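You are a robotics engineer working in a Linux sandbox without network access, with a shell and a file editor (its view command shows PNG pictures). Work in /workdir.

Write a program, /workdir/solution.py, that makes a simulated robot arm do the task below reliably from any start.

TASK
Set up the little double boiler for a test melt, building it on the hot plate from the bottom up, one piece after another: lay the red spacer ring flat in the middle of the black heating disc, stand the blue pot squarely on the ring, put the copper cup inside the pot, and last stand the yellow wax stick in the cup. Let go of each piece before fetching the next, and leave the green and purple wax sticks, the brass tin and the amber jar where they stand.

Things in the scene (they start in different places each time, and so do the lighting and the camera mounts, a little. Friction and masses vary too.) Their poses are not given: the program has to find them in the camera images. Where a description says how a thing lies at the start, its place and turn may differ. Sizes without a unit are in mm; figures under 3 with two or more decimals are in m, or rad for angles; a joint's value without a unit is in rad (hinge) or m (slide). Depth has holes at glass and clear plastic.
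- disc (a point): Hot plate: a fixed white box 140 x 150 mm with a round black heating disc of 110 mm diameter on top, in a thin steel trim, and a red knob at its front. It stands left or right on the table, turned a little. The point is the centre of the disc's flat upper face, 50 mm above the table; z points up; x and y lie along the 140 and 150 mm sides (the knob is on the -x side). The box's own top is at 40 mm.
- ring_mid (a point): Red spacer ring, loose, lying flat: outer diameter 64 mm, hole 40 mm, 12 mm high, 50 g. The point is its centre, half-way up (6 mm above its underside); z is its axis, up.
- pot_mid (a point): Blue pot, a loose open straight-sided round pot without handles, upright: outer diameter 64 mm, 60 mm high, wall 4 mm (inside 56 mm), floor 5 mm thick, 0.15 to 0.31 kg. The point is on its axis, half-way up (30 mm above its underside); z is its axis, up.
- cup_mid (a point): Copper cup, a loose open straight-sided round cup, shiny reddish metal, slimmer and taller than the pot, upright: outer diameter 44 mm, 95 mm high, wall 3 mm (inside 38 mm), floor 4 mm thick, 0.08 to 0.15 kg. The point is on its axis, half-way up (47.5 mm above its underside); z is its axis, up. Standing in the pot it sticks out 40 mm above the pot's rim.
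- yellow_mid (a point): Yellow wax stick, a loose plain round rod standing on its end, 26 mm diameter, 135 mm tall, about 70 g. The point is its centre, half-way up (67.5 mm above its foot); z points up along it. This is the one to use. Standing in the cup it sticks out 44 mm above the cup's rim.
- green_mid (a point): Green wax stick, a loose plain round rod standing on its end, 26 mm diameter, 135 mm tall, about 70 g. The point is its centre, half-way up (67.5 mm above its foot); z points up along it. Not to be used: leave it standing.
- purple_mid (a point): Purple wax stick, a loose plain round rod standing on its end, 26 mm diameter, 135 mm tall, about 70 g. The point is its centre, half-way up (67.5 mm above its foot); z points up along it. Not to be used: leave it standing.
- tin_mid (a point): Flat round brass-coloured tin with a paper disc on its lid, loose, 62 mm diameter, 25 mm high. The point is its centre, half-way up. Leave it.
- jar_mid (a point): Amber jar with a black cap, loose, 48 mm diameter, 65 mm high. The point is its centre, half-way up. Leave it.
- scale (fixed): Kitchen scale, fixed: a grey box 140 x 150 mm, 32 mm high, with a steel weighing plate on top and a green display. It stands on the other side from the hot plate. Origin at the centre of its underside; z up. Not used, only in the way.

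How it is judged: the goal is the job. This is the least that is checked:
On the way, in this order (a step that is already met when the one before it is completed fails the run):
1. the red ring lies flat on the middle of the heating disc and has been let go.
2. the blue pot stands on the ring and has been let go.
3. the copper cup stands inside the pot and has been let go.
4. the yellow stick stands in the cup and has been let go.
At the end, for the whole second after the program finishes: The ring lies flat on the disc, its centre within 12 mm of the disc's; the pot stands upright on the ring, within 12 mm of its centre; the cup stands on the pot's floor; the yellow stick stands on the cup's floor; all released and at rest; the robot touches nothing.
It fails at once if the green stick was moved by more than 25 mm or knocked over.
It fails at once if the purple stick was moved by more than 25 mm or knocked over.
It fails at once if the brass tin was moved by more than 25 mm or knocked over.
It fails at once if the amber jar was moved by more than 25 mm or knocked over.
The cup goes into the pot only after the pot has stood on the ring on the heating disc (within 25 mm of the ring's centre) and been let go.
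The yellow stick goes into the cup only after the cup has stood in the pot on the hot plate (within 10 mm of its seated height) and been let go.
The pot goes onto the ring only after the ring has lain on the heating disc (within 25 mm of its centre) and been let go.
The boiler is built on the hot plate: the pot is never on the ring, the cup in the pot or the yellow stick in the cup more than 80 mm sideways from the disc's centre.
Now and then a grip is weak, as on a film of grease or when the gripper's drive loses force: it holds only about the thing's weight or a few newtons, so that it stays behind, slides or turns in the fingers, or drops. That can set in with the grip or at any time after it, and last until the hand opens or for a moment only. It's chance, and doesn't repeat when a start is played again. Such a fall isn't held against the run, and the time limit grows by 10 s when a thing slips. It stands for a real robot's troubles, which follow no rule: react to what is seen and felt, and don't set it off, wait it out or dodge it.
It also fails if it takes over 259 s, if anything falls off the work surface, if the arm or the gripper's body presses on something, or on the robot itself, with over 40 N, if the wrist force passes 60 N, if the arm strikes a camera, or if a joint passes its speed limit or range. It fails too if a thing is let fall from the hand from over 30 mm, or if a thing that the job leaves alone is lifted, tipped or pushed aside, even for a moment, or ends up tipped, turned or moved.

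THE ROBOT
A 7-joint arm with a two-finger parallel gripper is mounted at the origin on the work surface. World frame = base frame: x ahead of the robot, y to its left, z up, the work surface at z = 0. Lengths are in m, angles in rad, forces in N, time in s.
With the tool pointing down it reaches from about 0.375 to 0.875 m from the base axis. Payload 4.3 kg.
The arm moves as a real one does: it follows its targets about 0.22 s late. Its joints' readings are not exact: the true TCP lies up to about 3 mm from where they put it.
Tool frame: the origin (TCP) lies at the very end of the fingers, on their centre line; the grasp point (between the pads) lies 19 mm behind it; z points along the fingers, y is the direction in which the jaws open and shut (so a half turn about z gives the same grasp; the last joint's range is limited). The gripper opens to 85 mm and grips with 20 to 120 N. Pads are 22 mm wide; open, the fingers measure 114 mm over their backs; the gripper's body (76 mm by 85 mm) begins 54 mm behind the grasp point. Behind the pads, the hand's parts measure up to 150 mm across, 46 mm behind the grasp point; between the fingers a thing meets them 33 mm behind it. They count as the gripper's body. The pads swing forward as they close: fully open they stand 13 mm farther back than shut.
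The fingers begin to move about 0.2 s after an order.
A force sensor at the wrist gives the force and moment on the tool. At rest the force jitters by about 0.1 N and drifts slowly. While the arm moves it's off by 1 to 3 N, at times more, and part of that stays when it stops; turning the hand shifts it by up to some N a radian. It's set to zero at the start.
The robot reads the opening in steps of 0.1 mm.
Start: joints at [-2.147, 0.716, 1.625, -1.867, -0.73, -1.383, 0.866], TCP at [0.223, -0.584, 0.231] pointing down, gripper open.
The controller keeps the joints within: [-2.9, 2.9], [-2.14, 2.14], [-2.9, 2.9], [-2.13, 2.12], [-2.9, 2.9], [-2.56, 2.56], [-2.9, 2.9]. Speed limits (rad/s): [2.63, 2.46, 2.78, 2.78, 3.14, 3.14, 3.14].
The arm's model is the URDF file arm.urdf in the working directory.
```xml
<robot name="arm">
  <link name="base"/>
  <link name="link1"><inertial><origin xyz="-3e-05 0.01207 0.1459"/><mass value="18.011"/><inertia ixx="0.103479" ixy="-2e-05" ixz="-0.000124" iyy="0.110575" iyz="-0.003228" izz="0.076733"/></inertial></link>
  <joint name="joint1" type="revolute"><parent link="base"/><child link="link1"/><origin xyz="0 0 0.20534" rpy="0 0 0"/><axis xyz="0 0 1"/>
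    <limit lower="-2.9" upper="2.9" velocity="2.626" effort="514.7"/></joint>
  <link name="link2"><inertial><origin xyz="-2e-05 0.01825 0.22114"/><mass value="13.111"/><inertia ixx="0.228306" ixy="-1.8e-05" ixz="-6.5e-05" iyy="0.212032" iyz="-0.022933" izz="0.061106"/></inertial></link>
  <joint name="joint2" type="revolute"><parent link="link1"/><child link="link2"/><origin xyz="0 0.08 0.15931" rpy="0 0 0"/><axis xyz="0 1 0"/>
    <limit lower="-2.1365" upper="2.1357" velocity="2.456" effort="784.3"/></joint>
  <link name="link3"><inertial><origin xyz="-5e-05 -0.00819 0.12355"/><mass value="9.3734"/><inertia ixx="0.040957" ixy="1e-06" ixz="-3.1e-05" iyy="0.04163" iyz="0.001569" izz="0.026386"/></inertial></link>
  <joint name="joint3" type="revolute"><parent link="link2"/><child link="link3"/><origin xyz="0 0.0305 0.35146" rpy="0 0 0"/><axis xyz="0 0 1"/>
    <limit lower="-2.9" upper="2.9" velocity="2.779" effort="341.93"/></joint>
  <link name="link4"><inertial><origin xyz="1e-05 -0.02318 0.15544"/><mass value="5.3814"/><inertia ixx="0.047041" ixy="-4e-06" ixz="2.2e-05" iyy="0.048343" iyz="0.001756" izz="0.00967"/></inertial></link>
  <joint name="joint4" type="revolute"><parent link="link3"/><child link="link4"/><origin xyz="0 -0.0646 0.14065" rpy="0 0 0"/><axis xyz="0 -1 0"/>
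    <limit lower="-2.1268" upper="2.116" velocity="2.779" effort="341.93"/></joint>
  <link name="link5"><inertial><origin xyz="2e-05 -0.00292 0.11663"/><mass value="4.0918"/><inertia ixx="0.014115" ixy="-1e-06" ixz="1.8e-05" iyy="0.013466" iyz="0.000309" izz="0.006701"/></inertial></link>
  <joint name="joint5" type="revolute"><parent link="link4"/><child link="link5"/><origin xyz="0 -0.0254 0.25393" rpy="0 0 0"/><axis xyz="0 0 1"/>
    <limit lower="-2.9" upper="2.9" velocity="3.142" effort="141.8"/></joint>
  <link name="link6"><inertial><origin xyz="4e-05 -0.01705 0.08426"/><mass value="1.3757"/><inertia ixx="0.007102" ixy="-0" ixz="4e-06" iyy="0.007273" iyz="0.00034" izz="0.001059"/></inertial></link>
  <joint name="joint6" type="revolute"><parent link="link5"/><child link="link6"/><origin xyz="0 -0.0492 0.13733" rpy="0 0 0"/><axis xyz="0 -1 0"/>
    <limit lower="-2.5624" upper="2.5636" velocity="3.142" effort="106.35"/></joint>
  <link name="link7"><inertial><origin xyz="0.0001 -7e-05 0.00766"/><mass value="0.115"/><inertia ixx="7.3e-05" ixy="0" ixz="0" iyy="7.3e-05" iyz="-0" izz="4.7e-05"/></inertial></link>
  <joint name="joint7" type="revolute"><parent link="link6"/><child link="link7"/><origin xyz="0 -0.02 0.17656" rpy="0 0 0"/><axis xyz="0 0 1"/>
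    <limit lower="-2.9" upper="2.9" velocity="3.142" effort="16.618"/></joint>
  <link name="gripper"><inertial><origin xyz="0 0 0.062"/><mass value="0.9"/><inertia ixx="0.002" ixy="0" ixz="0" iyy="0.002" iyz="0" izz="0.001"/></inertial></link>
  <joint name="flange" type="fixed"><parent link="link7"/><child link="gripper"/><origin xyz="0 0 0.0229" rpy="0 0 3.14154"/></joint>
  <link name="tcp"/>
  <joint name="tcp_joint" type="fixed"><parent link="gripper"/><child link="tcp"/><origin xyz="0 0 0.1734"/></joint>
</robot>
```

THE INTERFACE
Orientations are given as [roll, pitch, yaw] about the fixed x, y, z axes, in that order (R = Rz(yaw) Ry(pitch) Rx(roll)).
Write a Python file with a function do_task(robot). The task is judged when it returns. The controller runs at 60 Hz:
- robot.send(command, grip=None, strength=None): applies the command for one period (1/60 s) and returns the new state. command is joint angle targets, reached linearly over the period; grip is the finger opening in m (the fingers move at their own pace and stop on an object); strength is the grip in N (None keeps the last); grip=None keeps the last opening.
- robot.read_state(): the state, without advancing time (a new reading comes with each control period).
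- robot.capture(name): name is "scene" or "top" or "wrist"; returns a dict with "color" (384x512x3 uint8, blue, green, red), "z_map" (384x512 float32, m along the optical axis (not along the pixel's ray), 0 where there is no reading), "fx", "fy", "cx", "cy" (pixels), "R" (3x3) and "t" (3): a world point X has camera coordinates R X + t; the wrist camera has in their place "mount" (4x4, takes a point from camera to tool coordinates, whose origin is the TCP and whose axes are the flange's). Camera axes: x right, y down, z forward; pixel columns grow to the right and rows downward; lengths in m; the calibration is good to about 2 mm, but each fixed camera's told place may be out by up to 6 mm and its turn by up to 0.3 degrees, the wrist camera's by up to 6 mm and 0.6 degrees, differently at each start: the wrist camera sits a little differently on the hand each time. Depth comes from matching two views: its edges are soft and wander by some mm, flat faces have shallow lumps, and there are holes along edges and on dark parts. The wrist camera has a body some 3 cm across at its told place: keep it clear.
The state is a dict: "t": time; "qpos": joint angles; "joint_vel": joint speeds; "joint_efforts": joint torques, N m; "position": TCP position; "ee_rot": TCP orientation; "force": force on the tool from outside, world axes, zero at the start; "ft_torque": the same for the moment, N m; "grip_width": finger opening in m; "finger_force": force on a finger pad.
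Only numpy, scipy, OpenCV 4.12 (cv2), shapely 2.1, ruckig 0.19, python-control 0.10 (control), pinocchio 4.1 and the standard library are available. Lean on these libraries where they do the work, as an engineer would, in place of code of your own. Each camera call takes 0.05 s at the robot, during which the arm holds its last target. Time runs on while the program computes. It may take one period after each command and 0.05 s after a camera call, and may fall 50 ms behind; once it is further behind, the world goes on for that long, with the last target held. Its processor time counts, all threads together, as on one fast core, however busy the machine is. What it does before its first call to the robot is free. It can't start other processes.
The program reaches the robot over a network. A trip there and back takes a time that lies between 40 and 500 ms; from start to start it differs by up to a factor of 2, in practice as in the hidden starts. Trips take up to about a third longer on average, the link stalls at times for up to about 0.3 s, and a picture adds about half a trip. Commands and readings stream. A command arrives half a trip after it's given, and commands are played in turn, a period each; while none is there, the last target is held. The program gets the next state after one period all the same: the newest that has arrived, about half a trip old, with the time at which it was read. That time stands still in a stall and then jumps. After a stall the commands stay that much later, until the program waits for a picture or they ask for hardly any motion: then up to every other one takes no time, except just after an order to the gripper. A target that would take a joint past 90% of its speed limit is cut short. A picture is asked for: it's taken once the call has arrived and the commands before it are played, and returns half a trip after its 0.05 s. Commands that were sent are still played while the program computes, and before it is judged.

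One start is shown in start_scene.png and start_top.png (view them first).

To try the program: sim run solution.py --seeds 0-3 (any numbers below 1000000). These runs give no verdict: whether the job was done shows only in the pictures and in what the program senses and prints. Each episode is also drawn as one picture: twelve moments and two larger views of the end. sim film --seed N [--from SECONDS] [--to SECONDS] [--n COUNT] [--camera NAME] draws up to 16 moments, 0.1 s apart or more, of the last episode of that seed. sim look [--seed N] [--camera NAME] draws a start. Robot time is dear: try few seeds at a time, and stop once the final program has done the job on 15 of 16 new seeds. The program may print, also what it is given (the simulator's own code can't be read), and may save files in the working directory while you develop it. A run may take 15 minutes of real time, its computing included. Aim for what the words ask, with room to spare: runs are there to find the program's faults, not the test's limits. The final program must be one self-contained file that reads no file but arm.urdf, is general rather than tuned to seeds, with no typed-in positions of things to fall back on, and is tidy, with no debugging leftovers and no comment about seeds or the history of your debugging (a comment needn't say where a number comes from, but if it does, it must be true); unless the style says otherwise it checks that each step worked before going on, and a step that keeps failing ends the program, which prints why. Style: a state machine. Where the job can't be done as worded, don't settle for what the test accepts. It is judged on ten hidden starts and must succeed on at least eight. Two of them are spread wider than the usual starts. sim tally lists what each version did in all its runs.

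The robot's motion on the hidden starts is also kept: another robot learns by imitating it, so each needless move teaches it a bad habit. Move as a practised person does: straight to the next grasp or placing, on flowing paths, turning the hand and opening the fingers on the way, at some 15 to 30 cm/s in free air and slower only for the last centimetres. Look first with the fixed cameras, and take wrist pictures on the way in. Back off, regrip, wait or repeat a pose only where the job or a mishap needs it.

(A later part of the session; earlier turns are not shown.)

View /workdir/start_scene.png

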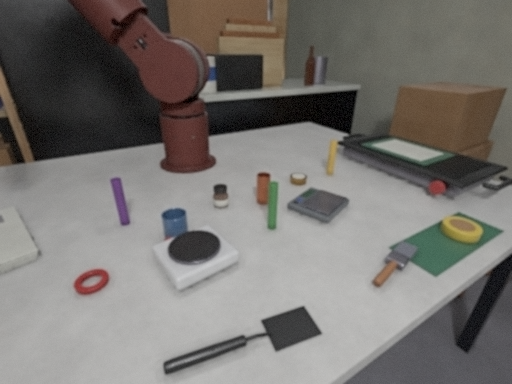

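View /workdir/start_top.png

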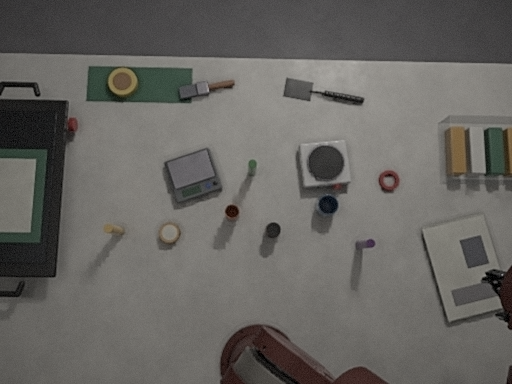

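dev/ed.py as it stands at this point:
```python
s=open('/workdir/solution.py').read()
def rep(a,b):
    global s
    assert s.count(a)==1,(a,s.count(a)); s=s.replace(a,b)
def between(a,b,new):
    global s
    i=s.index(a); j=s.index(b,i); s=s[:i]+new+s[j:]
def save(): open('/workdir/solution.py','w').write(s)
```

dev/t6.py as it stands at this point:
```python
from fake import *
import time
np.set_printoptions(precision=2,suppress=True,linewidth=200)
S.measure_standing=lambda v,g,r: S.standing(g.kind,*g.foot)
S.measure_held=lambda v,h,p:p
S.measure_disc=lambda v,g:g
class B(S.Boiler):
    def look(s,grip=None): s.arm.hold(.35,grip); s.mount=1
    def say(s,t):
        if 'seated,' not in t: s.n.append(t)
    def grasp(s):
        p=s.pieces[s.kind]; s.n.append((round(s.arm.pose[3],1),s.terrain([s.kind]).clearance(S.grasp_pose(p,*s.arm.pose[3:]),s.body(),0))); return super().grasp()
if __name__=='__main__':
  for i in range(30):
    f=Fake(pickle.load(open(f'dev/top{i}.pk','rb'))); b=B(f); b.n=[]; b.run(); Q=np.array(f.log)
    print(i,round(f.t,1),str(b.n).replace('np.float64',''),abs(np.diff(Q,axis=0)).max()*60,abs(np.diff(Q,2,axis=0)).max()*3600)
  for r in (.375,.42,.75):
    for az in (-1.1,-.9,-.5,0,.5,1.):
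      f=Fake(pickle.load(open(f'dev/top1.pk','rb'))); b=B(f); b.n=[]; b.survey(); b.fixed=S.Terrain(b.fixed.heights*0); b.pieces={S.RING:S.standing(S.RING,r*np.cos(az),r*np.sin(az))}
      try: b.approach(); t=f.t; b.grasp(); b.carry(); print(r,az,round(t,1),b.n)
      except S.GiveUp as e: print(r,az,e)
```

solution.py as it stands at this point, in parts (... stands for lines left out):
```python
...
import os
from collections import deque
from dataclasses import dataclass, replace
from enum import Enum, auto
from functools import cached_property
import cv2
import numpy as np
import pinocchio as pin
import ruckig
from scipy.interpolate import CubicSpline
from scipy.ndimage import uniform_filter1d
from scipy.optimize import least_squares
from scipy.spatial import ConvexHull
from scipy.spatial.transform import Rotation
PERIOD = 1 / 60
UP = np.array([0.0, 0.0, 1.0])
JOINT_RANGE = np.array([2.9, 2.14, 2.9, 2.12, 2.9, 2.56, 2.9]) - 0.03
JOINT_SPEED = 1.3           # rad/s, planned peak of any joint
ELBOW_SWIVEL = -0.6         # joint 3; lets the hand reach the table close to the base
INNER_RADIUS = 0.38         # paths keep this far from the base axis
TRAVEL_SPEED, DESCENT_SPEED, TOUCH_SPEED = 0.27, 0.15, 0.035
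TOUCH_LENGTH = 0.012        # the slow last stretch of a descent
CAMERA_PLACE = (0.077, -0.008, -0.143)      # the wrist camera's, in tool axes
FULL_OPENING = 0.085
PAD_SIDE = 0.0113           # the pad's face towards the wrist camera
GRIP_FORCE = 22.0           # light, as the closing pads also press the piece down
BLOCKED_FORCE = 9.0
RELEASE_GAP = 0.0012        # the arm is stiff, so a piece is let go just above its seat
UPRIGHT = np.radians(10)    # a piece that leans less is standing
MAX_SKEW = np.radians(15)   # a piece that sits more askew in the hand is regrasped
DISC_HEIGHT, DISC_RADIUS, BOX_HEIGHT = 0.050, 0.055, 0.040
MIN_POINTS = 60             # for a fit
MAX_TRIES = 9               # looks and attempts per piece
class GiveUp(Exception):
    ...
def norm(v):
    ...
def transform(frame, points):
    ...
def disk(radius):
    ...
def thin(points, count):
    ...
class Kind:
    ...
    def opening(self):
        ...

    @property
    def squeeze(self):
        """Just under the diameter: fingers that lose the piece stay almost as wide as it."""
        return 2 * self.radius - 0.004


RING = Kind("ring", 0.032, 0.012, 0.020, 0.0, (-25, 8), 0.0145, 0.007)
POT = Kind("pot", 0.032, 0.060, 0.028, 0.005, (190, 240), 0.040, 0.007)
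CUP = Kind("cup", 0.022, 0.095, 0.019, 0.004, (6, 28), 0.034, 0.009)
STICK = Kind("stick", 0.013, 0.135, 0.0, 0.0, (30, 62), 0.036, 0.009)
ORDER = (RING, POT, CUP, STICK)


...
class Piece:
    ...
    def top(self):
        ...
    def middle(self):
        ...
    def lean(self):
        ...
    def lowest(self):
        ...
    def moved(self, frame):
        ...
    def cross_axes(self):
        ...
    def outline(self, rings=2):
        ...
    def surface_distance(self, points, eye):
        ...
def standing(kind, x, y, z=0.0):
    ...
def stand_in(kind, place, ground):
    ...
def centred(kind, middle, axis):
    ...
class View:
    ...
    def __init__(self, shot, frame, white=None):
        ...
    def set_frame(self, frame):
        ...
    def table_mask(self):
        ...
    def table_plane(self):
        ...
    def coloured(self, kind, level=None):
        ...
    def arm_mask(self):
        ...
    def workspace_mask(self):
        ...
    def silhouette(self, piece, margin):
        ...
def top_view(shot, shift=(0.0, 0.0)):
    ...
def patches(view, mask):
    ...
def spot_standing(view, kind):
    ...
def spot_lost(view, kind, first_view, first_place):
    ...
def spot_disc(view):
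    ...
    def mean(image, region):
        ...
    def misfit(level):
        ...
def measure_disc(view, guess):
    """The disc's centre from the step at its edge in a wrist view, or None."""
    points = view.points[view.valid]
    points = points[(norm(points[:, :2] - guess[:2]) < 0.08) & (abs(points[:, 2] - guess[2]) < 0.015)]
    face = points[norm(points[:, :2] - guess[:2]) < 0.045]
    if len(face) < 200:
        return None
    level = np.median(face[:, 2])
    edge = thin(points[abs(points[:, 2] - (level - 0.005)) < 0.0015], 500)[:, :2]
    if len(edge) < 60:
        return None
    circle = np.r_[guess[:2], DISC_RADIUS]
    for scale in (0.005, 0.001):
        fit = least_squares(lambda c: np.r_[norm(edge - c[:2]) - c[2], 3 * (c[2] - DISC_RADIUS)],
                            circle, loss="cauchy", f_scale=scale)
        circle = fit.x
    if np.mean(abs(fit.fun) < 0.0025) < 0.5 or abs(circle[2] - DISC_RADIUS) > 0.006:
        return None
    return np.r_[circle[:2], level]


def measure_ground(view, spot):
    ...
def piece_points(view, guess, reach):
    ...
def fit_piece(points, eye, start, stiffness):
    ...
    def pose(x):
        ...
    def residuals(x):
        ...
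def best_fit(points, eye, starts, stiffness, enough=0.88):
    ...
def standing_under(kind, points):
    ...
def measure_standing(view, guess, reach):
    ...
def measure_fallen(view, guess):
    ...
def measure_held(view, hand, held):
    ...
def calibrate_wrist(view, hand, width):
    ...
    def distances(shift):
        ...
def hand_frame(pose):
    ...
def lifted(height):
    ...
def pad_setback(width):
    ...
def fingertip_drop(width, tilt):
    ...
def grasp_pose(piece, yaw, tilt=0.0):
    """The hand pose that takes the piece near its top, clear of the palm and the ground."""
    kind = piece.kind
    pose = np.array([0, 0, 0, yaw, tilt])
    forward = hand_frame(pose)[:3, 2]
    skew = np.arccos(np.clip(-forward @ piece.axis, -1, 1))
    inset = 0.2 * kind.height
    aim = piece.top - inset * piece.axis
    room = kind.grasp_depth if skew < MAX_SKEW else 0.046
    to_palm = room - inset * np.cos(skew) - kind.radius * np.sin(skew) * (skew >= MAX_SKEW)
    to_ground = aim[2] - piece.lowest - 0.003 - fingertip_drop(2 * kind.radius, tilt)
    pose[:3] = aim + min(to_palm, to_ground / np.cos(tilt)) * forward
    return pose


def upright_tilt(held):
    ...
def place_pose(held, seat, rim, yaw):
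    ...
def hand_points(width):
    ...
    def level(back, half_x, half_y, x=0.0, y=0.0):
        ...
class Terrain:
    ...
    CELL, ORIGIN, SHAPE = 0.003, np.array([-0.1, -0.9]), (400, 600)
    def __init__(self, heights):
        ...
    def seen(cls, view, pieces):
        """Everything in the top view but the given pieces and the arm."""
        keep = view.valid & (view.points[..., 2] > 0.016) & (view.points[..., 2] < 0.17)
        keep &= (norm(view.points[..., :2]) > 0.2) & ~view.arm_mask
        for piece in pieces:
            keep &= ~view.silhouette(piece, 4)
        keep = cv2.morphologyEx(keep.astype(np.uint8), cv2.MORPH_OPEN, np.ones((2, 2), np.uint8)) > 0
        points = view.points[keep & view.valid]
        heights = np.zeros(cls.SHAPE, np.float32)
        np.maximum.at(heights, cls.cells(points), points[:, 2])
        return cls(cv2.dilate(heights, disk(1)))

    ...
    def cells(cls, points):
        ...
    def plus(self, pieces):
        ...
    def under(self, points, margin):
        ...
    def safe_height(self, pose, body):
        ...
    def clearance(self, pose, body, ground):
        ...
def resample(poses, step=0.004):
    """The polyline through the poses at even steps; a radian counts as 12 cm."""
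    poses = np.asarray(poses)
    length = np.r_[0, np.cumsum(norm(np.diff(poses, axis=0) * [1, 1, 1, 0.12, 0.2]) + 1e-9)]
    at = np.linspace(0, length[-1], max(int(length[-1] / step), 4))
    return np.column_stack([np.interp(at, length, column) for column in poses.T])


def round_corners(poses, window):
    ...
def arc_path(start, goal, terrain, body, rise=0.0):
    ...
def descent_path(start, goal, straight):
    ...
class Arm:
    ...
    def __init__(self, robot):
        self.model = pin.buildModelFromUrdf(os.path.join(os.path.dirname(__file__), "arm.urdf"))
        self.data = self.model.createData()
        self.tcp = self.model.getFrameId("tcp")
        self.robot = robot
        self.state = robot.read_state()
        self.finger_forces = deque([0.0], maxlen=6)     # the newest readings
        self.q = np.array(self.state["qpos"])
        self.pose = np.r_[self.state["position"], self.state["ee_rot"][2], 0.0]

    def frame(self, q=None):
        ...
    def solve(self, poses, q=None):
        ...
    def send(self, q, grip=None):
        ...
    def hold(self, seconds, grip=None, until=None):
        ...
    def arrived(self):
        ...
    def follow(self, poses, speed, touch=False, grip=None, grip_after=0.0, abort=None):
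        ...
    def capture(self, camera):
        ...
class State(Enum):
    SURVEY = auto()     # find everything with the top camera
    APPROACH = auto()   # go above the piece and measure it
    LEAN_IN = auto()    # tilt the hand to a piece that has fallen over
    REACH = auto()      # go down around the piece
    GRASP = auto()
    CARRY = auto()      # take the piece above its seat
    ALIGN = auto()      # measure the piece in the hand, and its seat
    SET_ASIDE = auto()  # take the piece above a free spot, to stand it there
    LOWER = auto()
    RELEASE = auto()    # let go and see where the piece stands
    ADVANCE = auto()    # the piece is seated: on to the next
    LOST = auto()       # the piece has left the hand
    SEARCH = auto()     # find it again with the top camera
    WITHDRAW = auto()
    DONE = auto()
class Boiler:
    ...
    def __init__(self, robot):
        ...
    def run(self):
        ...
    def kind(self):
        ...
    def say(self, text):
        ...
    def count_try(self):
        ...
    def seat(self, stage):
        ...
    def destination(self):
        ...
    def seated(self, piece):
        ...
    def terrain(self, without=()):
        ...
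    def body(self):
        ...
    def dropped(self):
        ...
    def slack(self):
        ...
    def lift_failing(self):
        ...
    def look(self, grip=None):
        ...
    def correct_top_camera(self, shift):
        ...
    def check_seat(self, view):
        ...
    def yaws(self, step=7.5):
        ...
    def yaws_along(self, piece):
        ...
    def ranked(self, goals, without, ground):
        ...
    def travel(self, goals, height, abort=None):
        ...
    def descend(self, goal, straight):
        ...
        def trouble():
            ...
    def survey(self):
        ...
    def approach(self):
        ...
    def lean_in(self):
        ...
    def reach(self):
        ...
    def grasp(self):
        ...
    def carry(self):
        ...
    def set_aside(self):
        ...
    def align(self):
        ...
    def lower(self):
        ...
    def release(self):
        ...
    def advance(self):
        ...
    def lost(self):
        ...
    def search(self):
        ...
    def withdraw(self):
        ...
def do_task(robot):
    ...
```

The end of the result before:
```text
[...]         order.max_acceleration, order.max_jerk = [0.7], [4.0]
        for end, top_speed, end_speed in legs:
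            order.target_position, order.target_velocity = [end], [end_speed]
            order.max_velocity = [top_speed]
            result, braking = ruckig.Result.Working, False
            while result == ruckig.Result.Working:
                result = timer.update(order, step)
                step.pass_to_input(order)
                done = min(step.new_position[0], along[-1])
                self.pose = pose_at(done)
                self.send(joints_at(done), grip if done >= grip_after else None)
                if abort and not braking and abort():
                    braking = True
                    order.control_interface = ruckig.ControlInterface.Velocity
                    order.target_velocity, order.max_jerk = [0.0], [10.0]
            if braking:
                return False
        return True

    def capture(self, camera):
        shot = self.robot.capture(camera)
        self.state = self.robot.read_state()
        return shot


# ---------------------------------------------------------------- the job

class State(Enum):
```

```bash
cd /workdir/dev; python3 - <<'E'
from ed import *
rep("keep &= ~view.silhouette(piece, 4)\n","keep &= ~view.silhouette(piece, 4) | (view.points[..., 2] > piece.top[2] + 0.02)\n")
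rep("(-25, 8), 0.0145","(-25, 8), 0.014")
rep("piece.lowest - 0.003 -","piece.lowest - 0.004 -")
rep("a radian counts as 12 cm.","turning counts as length too.")
rep("if len(edge) < 60:","if len(edge) < MIN_POINTS:")
save()
E
cd ..; OMP_NUM_THREADS=1 python3 dev/t6.py | head -30 | awk '{print $1,$2,$4,$6,$8,$10,$14}' | tr '\n' ';'; echo; sim run solution.py --seeds 200-207
```

```text
0 35.0 0.018), 0.03), 0.03), 0.03), built'];1 31.1 0.03), 0.03), 0.03), 0.03), built'];2 34.1 0.03), 0.03), 0.03), 0.03), built'];3 32.8 0.03), 0.03), 0.03), 0.03), built'];4 34.5 0.03), 0.03), 0.024), 0.03), built'];5 36.1 0.03), 0.03), 0.03), 0.03), built'];6 32.1 0.03), 0.03), 0.03), 0.024), built'];7 32.8 0.024), 0.03), 0.03), 0.03), built'];8 32.6 0.03), 0.03), 0.03), 0.03), built'];9 32.9 0.03), 0.03), 0.03), 0.03), built'];10 31.0 0.03), 0.03), 0.03), 0.03), built'];11 36.1 0.03), 0.03), 0.03), 0.024), built'];12 34.8 0.03), 0.03), 0.03), 0.03), built'];13 34.5 0.03), 0.03), 0.03), 0.03), built'];14 32.0 0.018), 0.03), 0.03), 0.03), built'];15 32.2 0.03), 0.03), 0.03), 0.03), built'];16 31.4 0.03), 0.03), 0.03), 0.03), built'];17 33.2 0.03), 0.03), 0.03), 0.03), built'];18 35.3 0.03), 0.03), 0.03), 0.03), built'];19 37.6 0.03), 0.018), 0.03), 0.03), built'];20 31.3 0.024), 0.03), 0.03), 0.03), built'];21 35.7 0.03), 0.03), 0.03), 0.03), built'];22 29.7 0.024), 0.018), 0.03), 0.03), built'];23 37.2 0.03), 0.03), 0.03), 0.03), built'];24 34.1 0.03), 0.03), 0.03), 0.03), built'];25 36.0 0.03), 0.03), 0.024), 0.03), built'];26 32.5 0.03), 0.024), 0.03), 0.03), built'];27 33.6 0.03), 0.03), 0.03), 0.03), built'];28 34.0 0.03), 0.03), 0.03), 0.03), built'];29 34.4 0.03), 0.03), 0.03), 0.03), built'];
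seed 200: ran (50.99 s, 0.94 s of it while the program computed)
  peaks (forces smoothed over 0.04 s; joint_speed as a share of its limit): {'wrist_N': 17.87, 'joint_speed': 0.48}
  printed:
      13.1 s  the ring is seated, 0.1 mm off centre
      23.1 s  the pot is seated, 0.9 mm off centre
      37.1 s  the cup is seated, 0.3 mm off centre
      47.8 s  the stick is seated, 0.5 mm off centre
      49.3 s  the boiler is built
seed 201: ran (73.29 s, 1.45 s of it while the program computed)
  peaks (forces smoothed over 0.04 s; joint_speed as a share of its limit): {'wrist_N': 29.43, 'joint_speed': 0.47}
  printed:
       8.4 s  the grip on the ring has gone slack
      13.0 s  the ring is set aside
      24.8 s  the ring is seated, 0.2 mm off centre
      36.9 s  the pot is seated, 0.4 mm off centre
      48.2 s  the cup is seated, 1.4 mm off centre
      54.7 s  the grip on the stick has gone slack
      55.9 s  the stick has moved 22 mm in the hand
      58.2 s  the stick is set aside
      69.9 s  the stick is seated, 0.3 mm off centre
      71.5 s  the boiler is built
seed 202: ran (54.77 s, 0.95 s of it while the program computed)
  peaks (forces smoothed over 0.04 s; joint_speed as a share of its limit): {'wrist_N': 26.94, 'joint_speed': 0.39}
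  printed:
      15.1 s  the ring is seated, 0.1 mm off centre
      26.8 s  the pot is seated, 0.3 mm off centre
      38.4 s  the cup is seated, 1.8 mm off centre
      51.2 s  the stick is seated, 0.4 mm off centre
      52.8 s  the boiler is built
seed 203: ran (66.17 s, 1.09 s of it while the program computed)
  peaks (forces smoothed over 0.04 s; joint_speed as a share of its limit): {'wrist_N': 22.69, 'joint_speed': 0.49}
  printed:
      14.7 s  the ring is seated, 0.9 mm off centre
      21.7 s  the pot slipped from the hand
      32.8 s  the pot is seated, 0.3 mm off centre
      39.8 s  the cup slipped from the hand
      51.2 s  the cup is seated, 0.7 mm off centre
      62.7 s  the stick is seated, 0.2 mm off centre
      64.2 s  the boiler is built
seed 204: ran (59.27 s, 2.0 s of it while the program computed)
  peaks (forces smoothed over 0.04 s; joint_speed as a share of its limit): {'wrist_N': 23.51, 'joint_speed': 0.34}
  printed:
      16.7 s  the ring is seated, 0.4 mm off centre
      29.3 s  the pot is seated, 0.9 mm off centre
      40.8 s  the cup is seated, 0.7 mm off centre
      55.8 s  the stick is seated, 0.2 mm off centre
      57.4 s  the boiler is built
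seed 205: ran (57.15 s, 1.67 s of it while the program computed)
  peaks (forces smoothed over 0.04 s; joint_speed as a share of its limit): {'wrist_N': 24.41, 'joint_speed': 0.42}
  printed:
      15.8 s  the ring is seated, 0.6 mm off centre
      29.9 s  the pot is seated, 0.3 mm off centre
      41.6 s  the cup is seated, 1.1 mm off centre
      53.7 s  the stick is seated, 1.2 mm off centre
      55.3 s  the boiler is built
seed 206: ran (50.93 s, 0.8 s of it while the program computed)
  peaks (forces smoothed over 0.04 s; joint_speed as a share of its limit): {'wrist_N': 25.41, 'joint_speed': 0.47}
  printed:
      12.9 s  the ring is seated, 0.4 mm off centre
      23.3 s  the pot is seated, 0.4 mm off centre
      34.1 s  the cup is seated, 0.3 mm off centre
      47.9 s  the stick is seated, 0.2 mm off centre
      49.2 s  the boiler is built
seed 207: ran (49.03 s, 0.78 s of it while the program computed)
  peaks (forces smoothed over 0.04 s; joint_speed as a share of its limit): {'wrist_N': 27.26, 'joint_speed': 0.47}
  printed:
      13.2 s  the ring is seated, 0.3 mm off centre
      22.5 s  the pot is seated, 0.5 mm off centre
      35.3 s  the cup is seated, 0.6 mm off centre
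      46.0 s  the stick is seated, 0.3 mm off centre
      47.4 s  the boiler is built
seed 200 drawn, picture: /workdir/pics/film_62_200.png
seed 201 drawn, picture: /workdir/pics/film_62_201.png
seed 202 drawn, picture: /workdir/pics/film_62_202.png
seed 203 drawn, picture: /workdir/pics/film_62_203.png
seed 204 drawn, picture: /workdir/pics/film_62_204.png
seed 205 drawn, picture: /workdir/pics/film_62_205.png
seed 206 drawn, picture: /workdir/pics/film_62_206.png
seed 207 drawn, picture: /workdir/pics/film_62_207.png
8 run
```

```bash
cd /workdir; sim run solution.py --seeds 208-215 | grep -v drawn; sim tally | tail -3; python3 - <<'E'
import cv2,glob,numpy as np
ims=[]
for s in range(200,216):
    im=cv2.imread(sorted(glob.glob(f'pics/film_*_{s}.png'))[-1]); a=cv2.resize(im[675:],None,fx=.55,fy=.55,interpolation=3); cv2.putText(a,str(s),(5,40),0,.8,(0,255,255),2); ims.append(a)
ims+=[ims[0]*0]*2
cv2.imwrite('dev/v.png',np.vstack([np.hstack(ims[i:i+3]) for i in range(0,18,3)]))
E
```

View /workdir/dev/v.png

```text
seed 208: ran (55.72 s, 0.83 s of it while the program computed)
  peaks (forces smoothed over 0.04 s; joint_speed as a share of its limit): {'wrist_N': 26.09, 'joint_speed': 0.47}
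  printed:
      14.8 s  the ring is seated, 0.3 mm off centre
      25.4 s  the pot is seated, 0.2 mm off centre
      36.6 s  the cup is seated, 0.5 mm off centre
      52.3 s  the stick is seated, 0.8 mm off centre
      53.8 s  the boiler is built
seed 209: ran (47.94 s, 0.87 s of it while the program computed)
  peaks (forces smoothed over 0.04 s; joint_speed as a share of its limit): {'wrist_N': 19.91, 'joint_speed': 0.49}
  printed:
      11.8 s  the ring is seated, 0.7 mm off centre
      21.3 s  the pot is seated, 0.1 mm off centre
      33.4 s  the cup is seated, 1.0 mm off centre
      44.6 s  the stick is seated, 0.4 mm off centre
      46.2 s  the boiler is built
seed 210: ran (54.04 s, 0.84 s of it while the program computed)
  peaks (forces smoothed over 0.04 s; joint_speed as a share of its limit): {'wrist_N': 26.04, 'joint_speed': 0.38}
  printed:
      16.2 s  the ring is seated, 0.1 mm off centre
      27.2 s  the pot is seated, 0.8 mm off centre
      38.5 s  the cup is seated, 1.0 mm off centre
      50.6 s  the stick is seated, 1.7 mm off centre
      52.2 s  the boiler is built
seed 211: ran (54.8 s, 1.06 s of it while the program computed)
  peaks (forces smoothed over 0.04 s; joint_speed as a share of its limit): {'wrist_N': 23.8, 'joint_speed': 0.49}
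  printed:
      13.2 s  the ring is seated, 1.5 mm off centre
      24.2 s  the pot is seated, 0.4 mm off centre
      38.1 s  the cup is seated, 0.4 mm off centre
      51.5 s  the stick is seated, 1.0 mm off centre
      53.0 s  the boiler is built
seed 212: ran (51.71 s, 0.79 s of it while the program computed)
  peaks (forces smoothed over 0.04 s; joint_speed as a share of its limit): {'wrist_N': 26.24, 'joint_speed': 0.49}
  printed:
      11.6 s  the ring is seated, 0.9 mm off centre
      24.9 s  the pot is seated, 0.2 mm off centre
      34.9 s  the cup is seated, 0.4 mm off centre
      48.6 s  the stick is seated, 1.1 mm off centre
      50.0 s  the boiler is built
seed 213: ran (59.01 s, 1.26 s of it while the program computed)
  peaks (forces smoothed over 0.04 s; joint_speed as a share of its limit): {'wrist_N': 26.01, 'joint_speed': 0.47}
  printed:
       8.7 s  the grip on the ring has gone slack
      10.0 s  the ring slipped from the hand
      20.5 s  the ring is seated, 0.7 mm off centre
      31.2 s  the pot is seated, 0.4 mm off centre
      43.5 s  the cup is seated, 1.5 mm off centre
      55.5 s  the stick is seated, 0.4 mm off centre
      57.1 s  the boiler is built
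seed 214: ran (48.68 s, 0.73 s of it while the program computed)
  peaks (forces smoothed over 0.04 s; joint_speed as a share of its limit): {'wrist_N': 28.48, 'joint_speed': 0.49}
  printed:
      12.8 s  the ring is seated, 0.6 mm off centre
      23.7 s  the pot is seated, 0.3 mm off centre
      34.7 s  the cup is seated, 1.3 mm off centre
      45.5 s  the stick is seated, 0.6 mm off centre
      47.0 s  the boiler is built
seed 215: ran (52.9 s, 1.12 s of it while the program computed)
  peaks (forces smoothed over 0.04 s; joint_speed as a share of its limit): {'wrist_N': 27.35, 'joint_speed': 0.49}
  printed:
      12.8 s  the ring is seated, 1.1 mm off centre
      25.0 s  the pot is seated, 0.1 mm off centre
      38.3 s  the cup is seated, 0.8 mm off centre
      49.7 s  the stick is seated, 0.9 mm off centre
      51.2 s  the boiler is built
8 run
version 8, dev/skew.py: 1 runs, on seeds 33; peak wrist force 28 N, highest fall 0 mm, largest shift of a thing to be left alone 0 mm
version 9, dev/drop2.py: 3 runs, on seeds 17-18; peak wrist force 29 N, highest fall 71 mm, largest shift of a thing to be left alone 0 mm
version 10, solution.py as it stands: 16 runs, on seeds 200-215; peak wrist force 29 N, highest fall 1 mm, largest shift of a thing to be left alone 0 mm
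```

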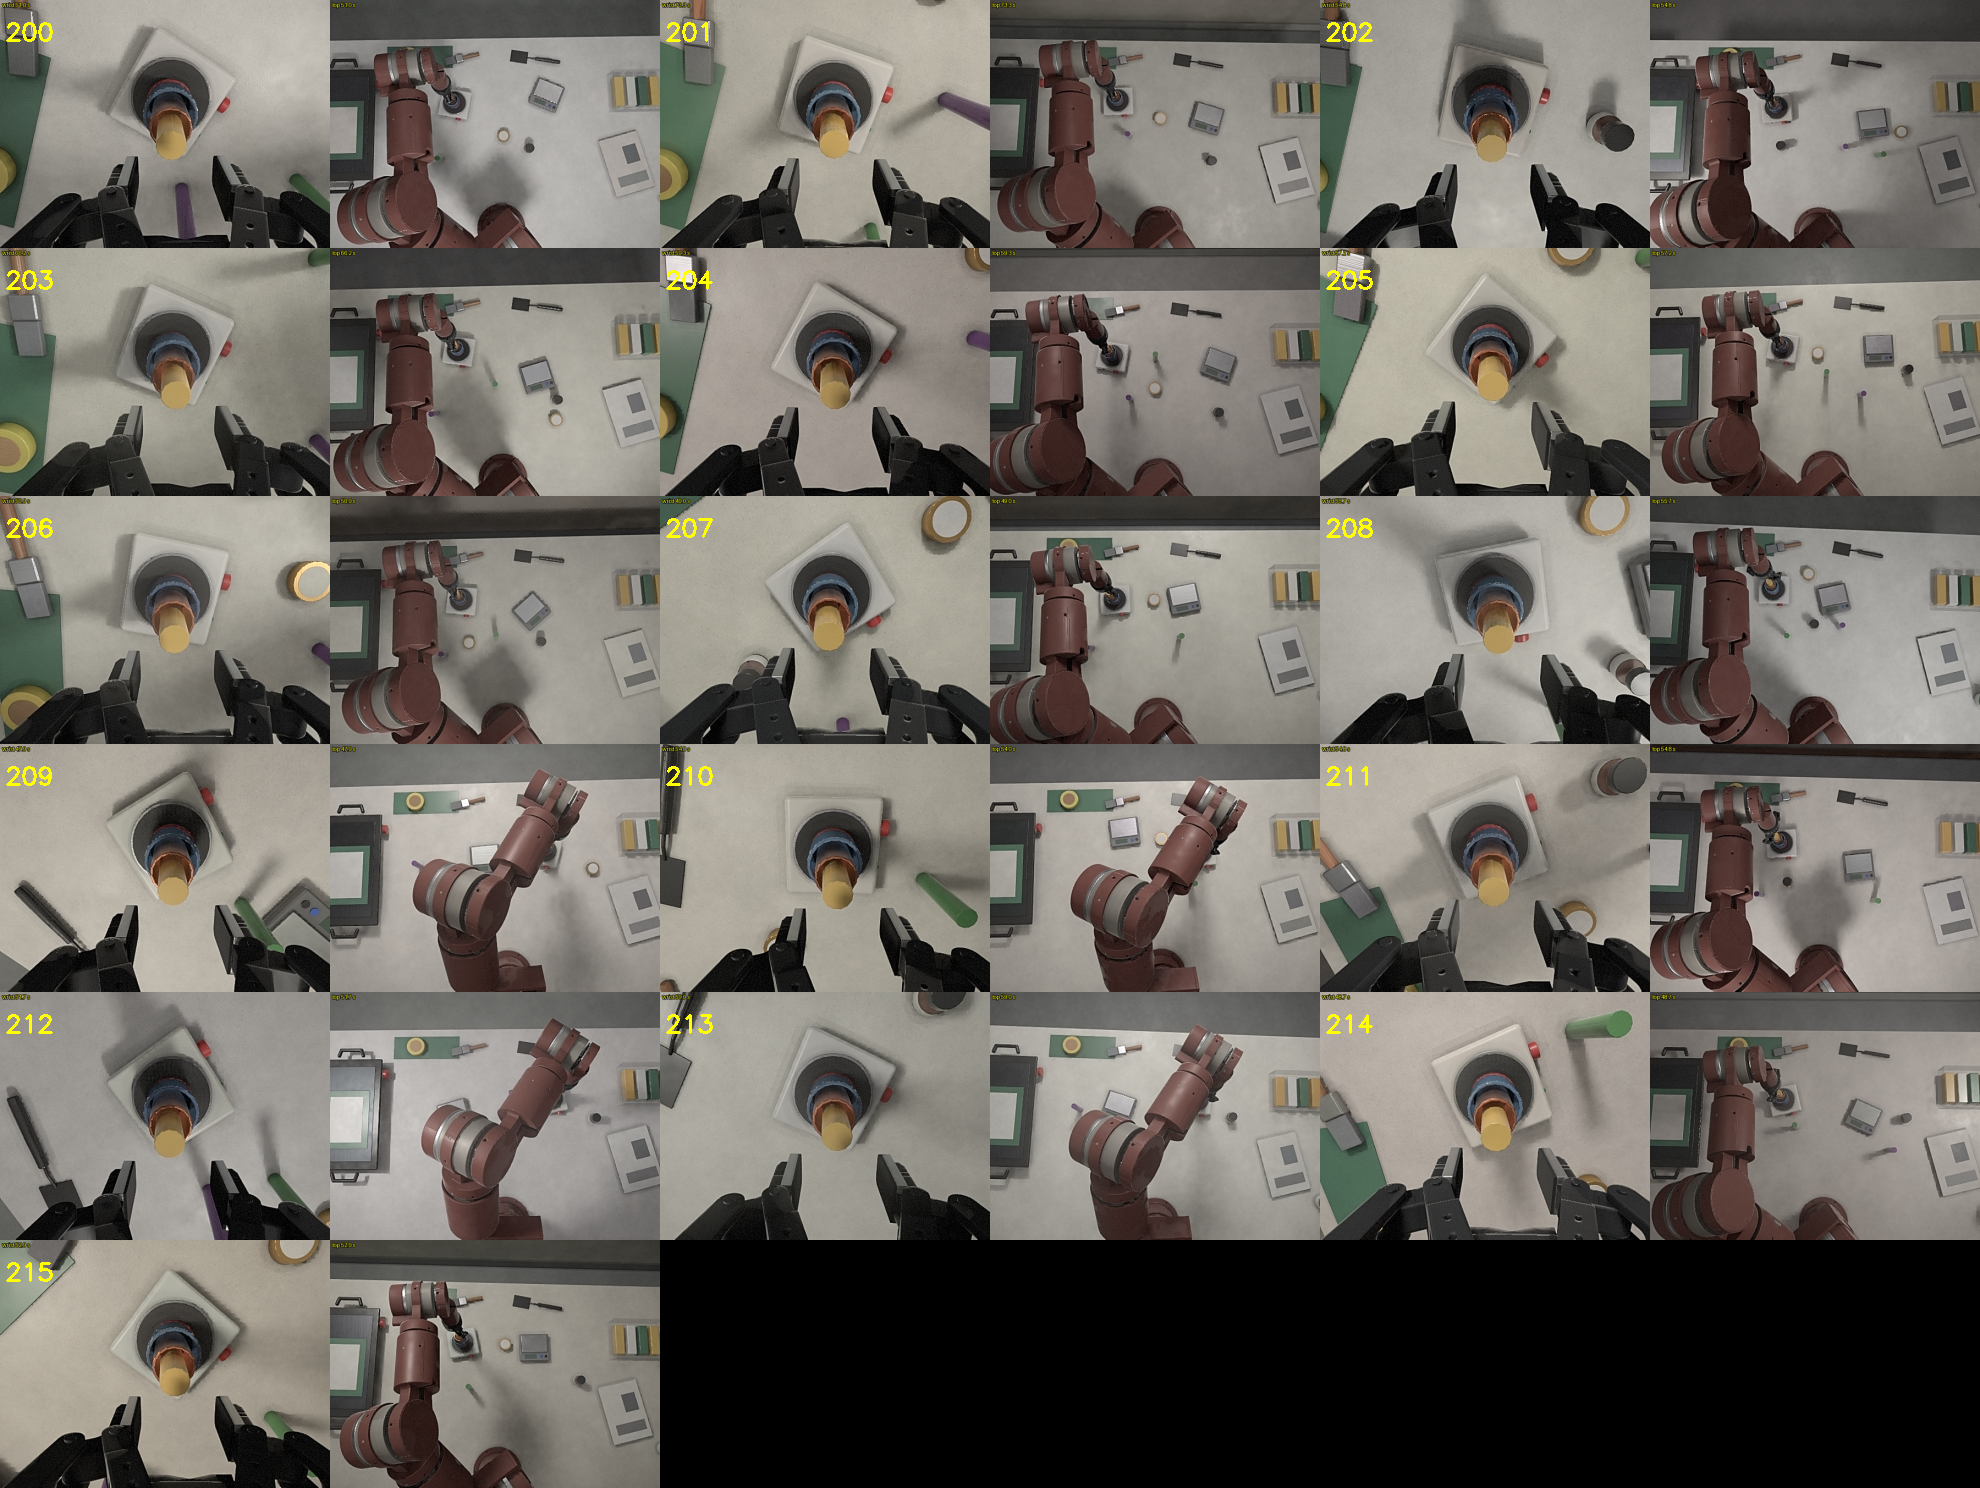

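```bash
cd /workdir; sed -i 's|os.path.join(os.path.dirname(__file__), "arm.urdf")|"arm.urdf"|; /^import os$/d' solution.py; grep -n 'os\.\|urdf' solution.py; sim run solution.py --seeds 216-217; sim tally | tail -2; python3 - <<'E'
import cv2,glob,numpy as np
cv2.imwrite('dev/v.png',np.vstack([cv2.imread(glob.glob(f'pics/film_*_{s}.png')[0])[675:] for s in (216,217)]))
E
```

View /workdir/dev/v.png

```text
653:        self.model = pin.buildModelFromUrdf("arm.urdf")
seed 216: ran (47.98 s, 0.81 s of it while the program computed)
  peaks (forces smoothed over 0.04 s; joint_speed as a share of its limit): {'wrist_N': 20.87, 'joint_speed': 0.49}
  printed:
      12.6 s  the ring is seated, 1.0 mm off centre
      22.1 s  the pot is seated, 0.8 mm off centre
      32.0 s  the cup is seated, 0.7 mm off centre
      45.0 s  the stick is seated, 0.8 mm off centre
      46.3 s  the boiler is built
seed 217: ran (62.44 s, 1.72 s of it while the program computed)
  peaks (forces smoothed over 0.04 s; joint_speed as a share of its limit): {'wrist_N': 22.27, 'joint_speed': 0.36}
  printed:
      10.6 s  the grip on the ring has gone slack
      11.9 s  the ring slipped from the hand
      22.2 s  the ring is seated, 0.5 mm off centre
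      34.6 s  the pot is seated, 0.8 mm off centre
      46.3 s  the cup is seated, 0.7 mm off centre
      58.9 s  the stick is seated, 0.7 mm off centre
      60.5 s  the boiler is built
seed 216 drawn, picture: /workdir/pics/film_72_216.png
seed 217 drawn, picture: /workdir/pics/film_72_217.png
2 run
version 10, solution.py: 16 runs, on seeds 200-215; peak wrist force 29 N, highest fall 1 mm, largest shift of a thing to be left alone 0 mm
version 11, solution.py as it stands: 2 runs, on seeds 216-217; peak wrist force 22 N, highest fall 0 mm, largest shift of a thing to be left alone 0 mm
```

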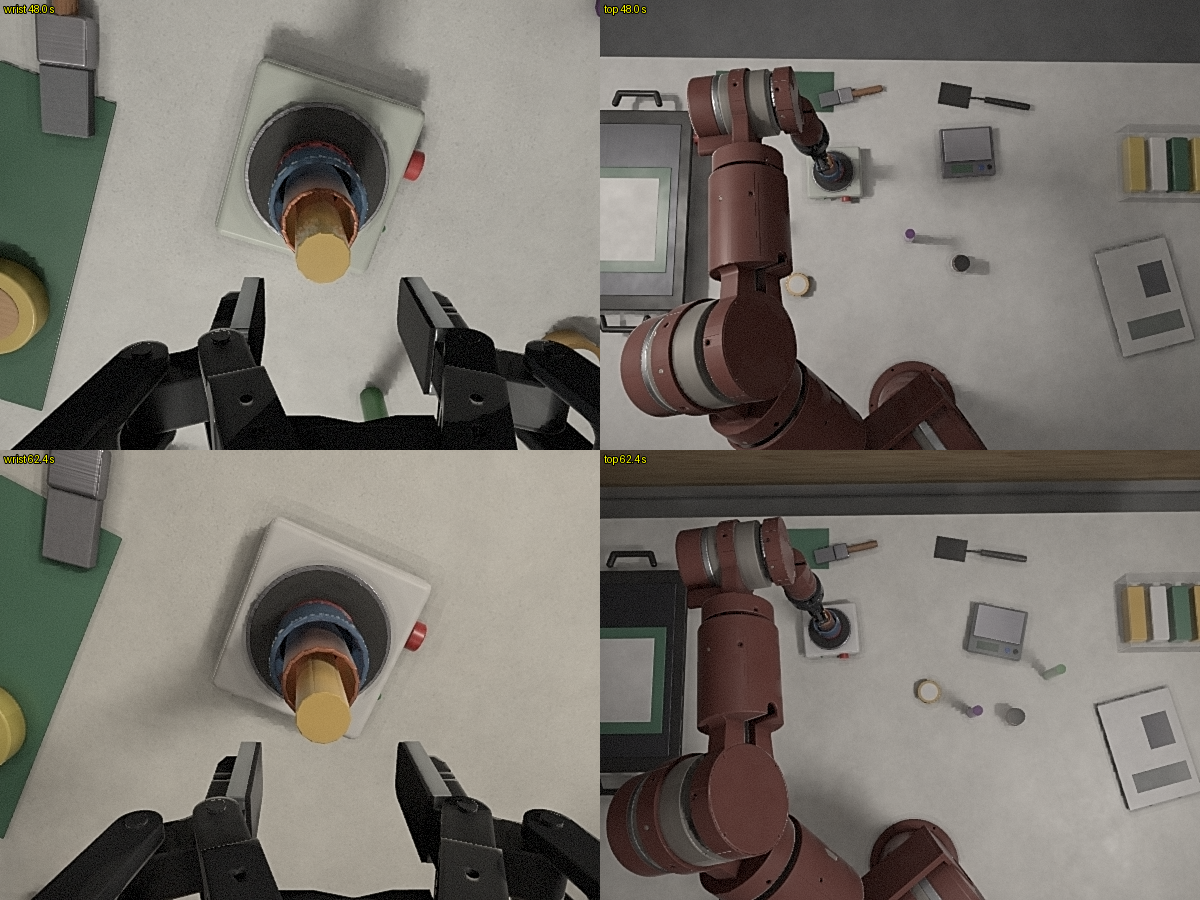

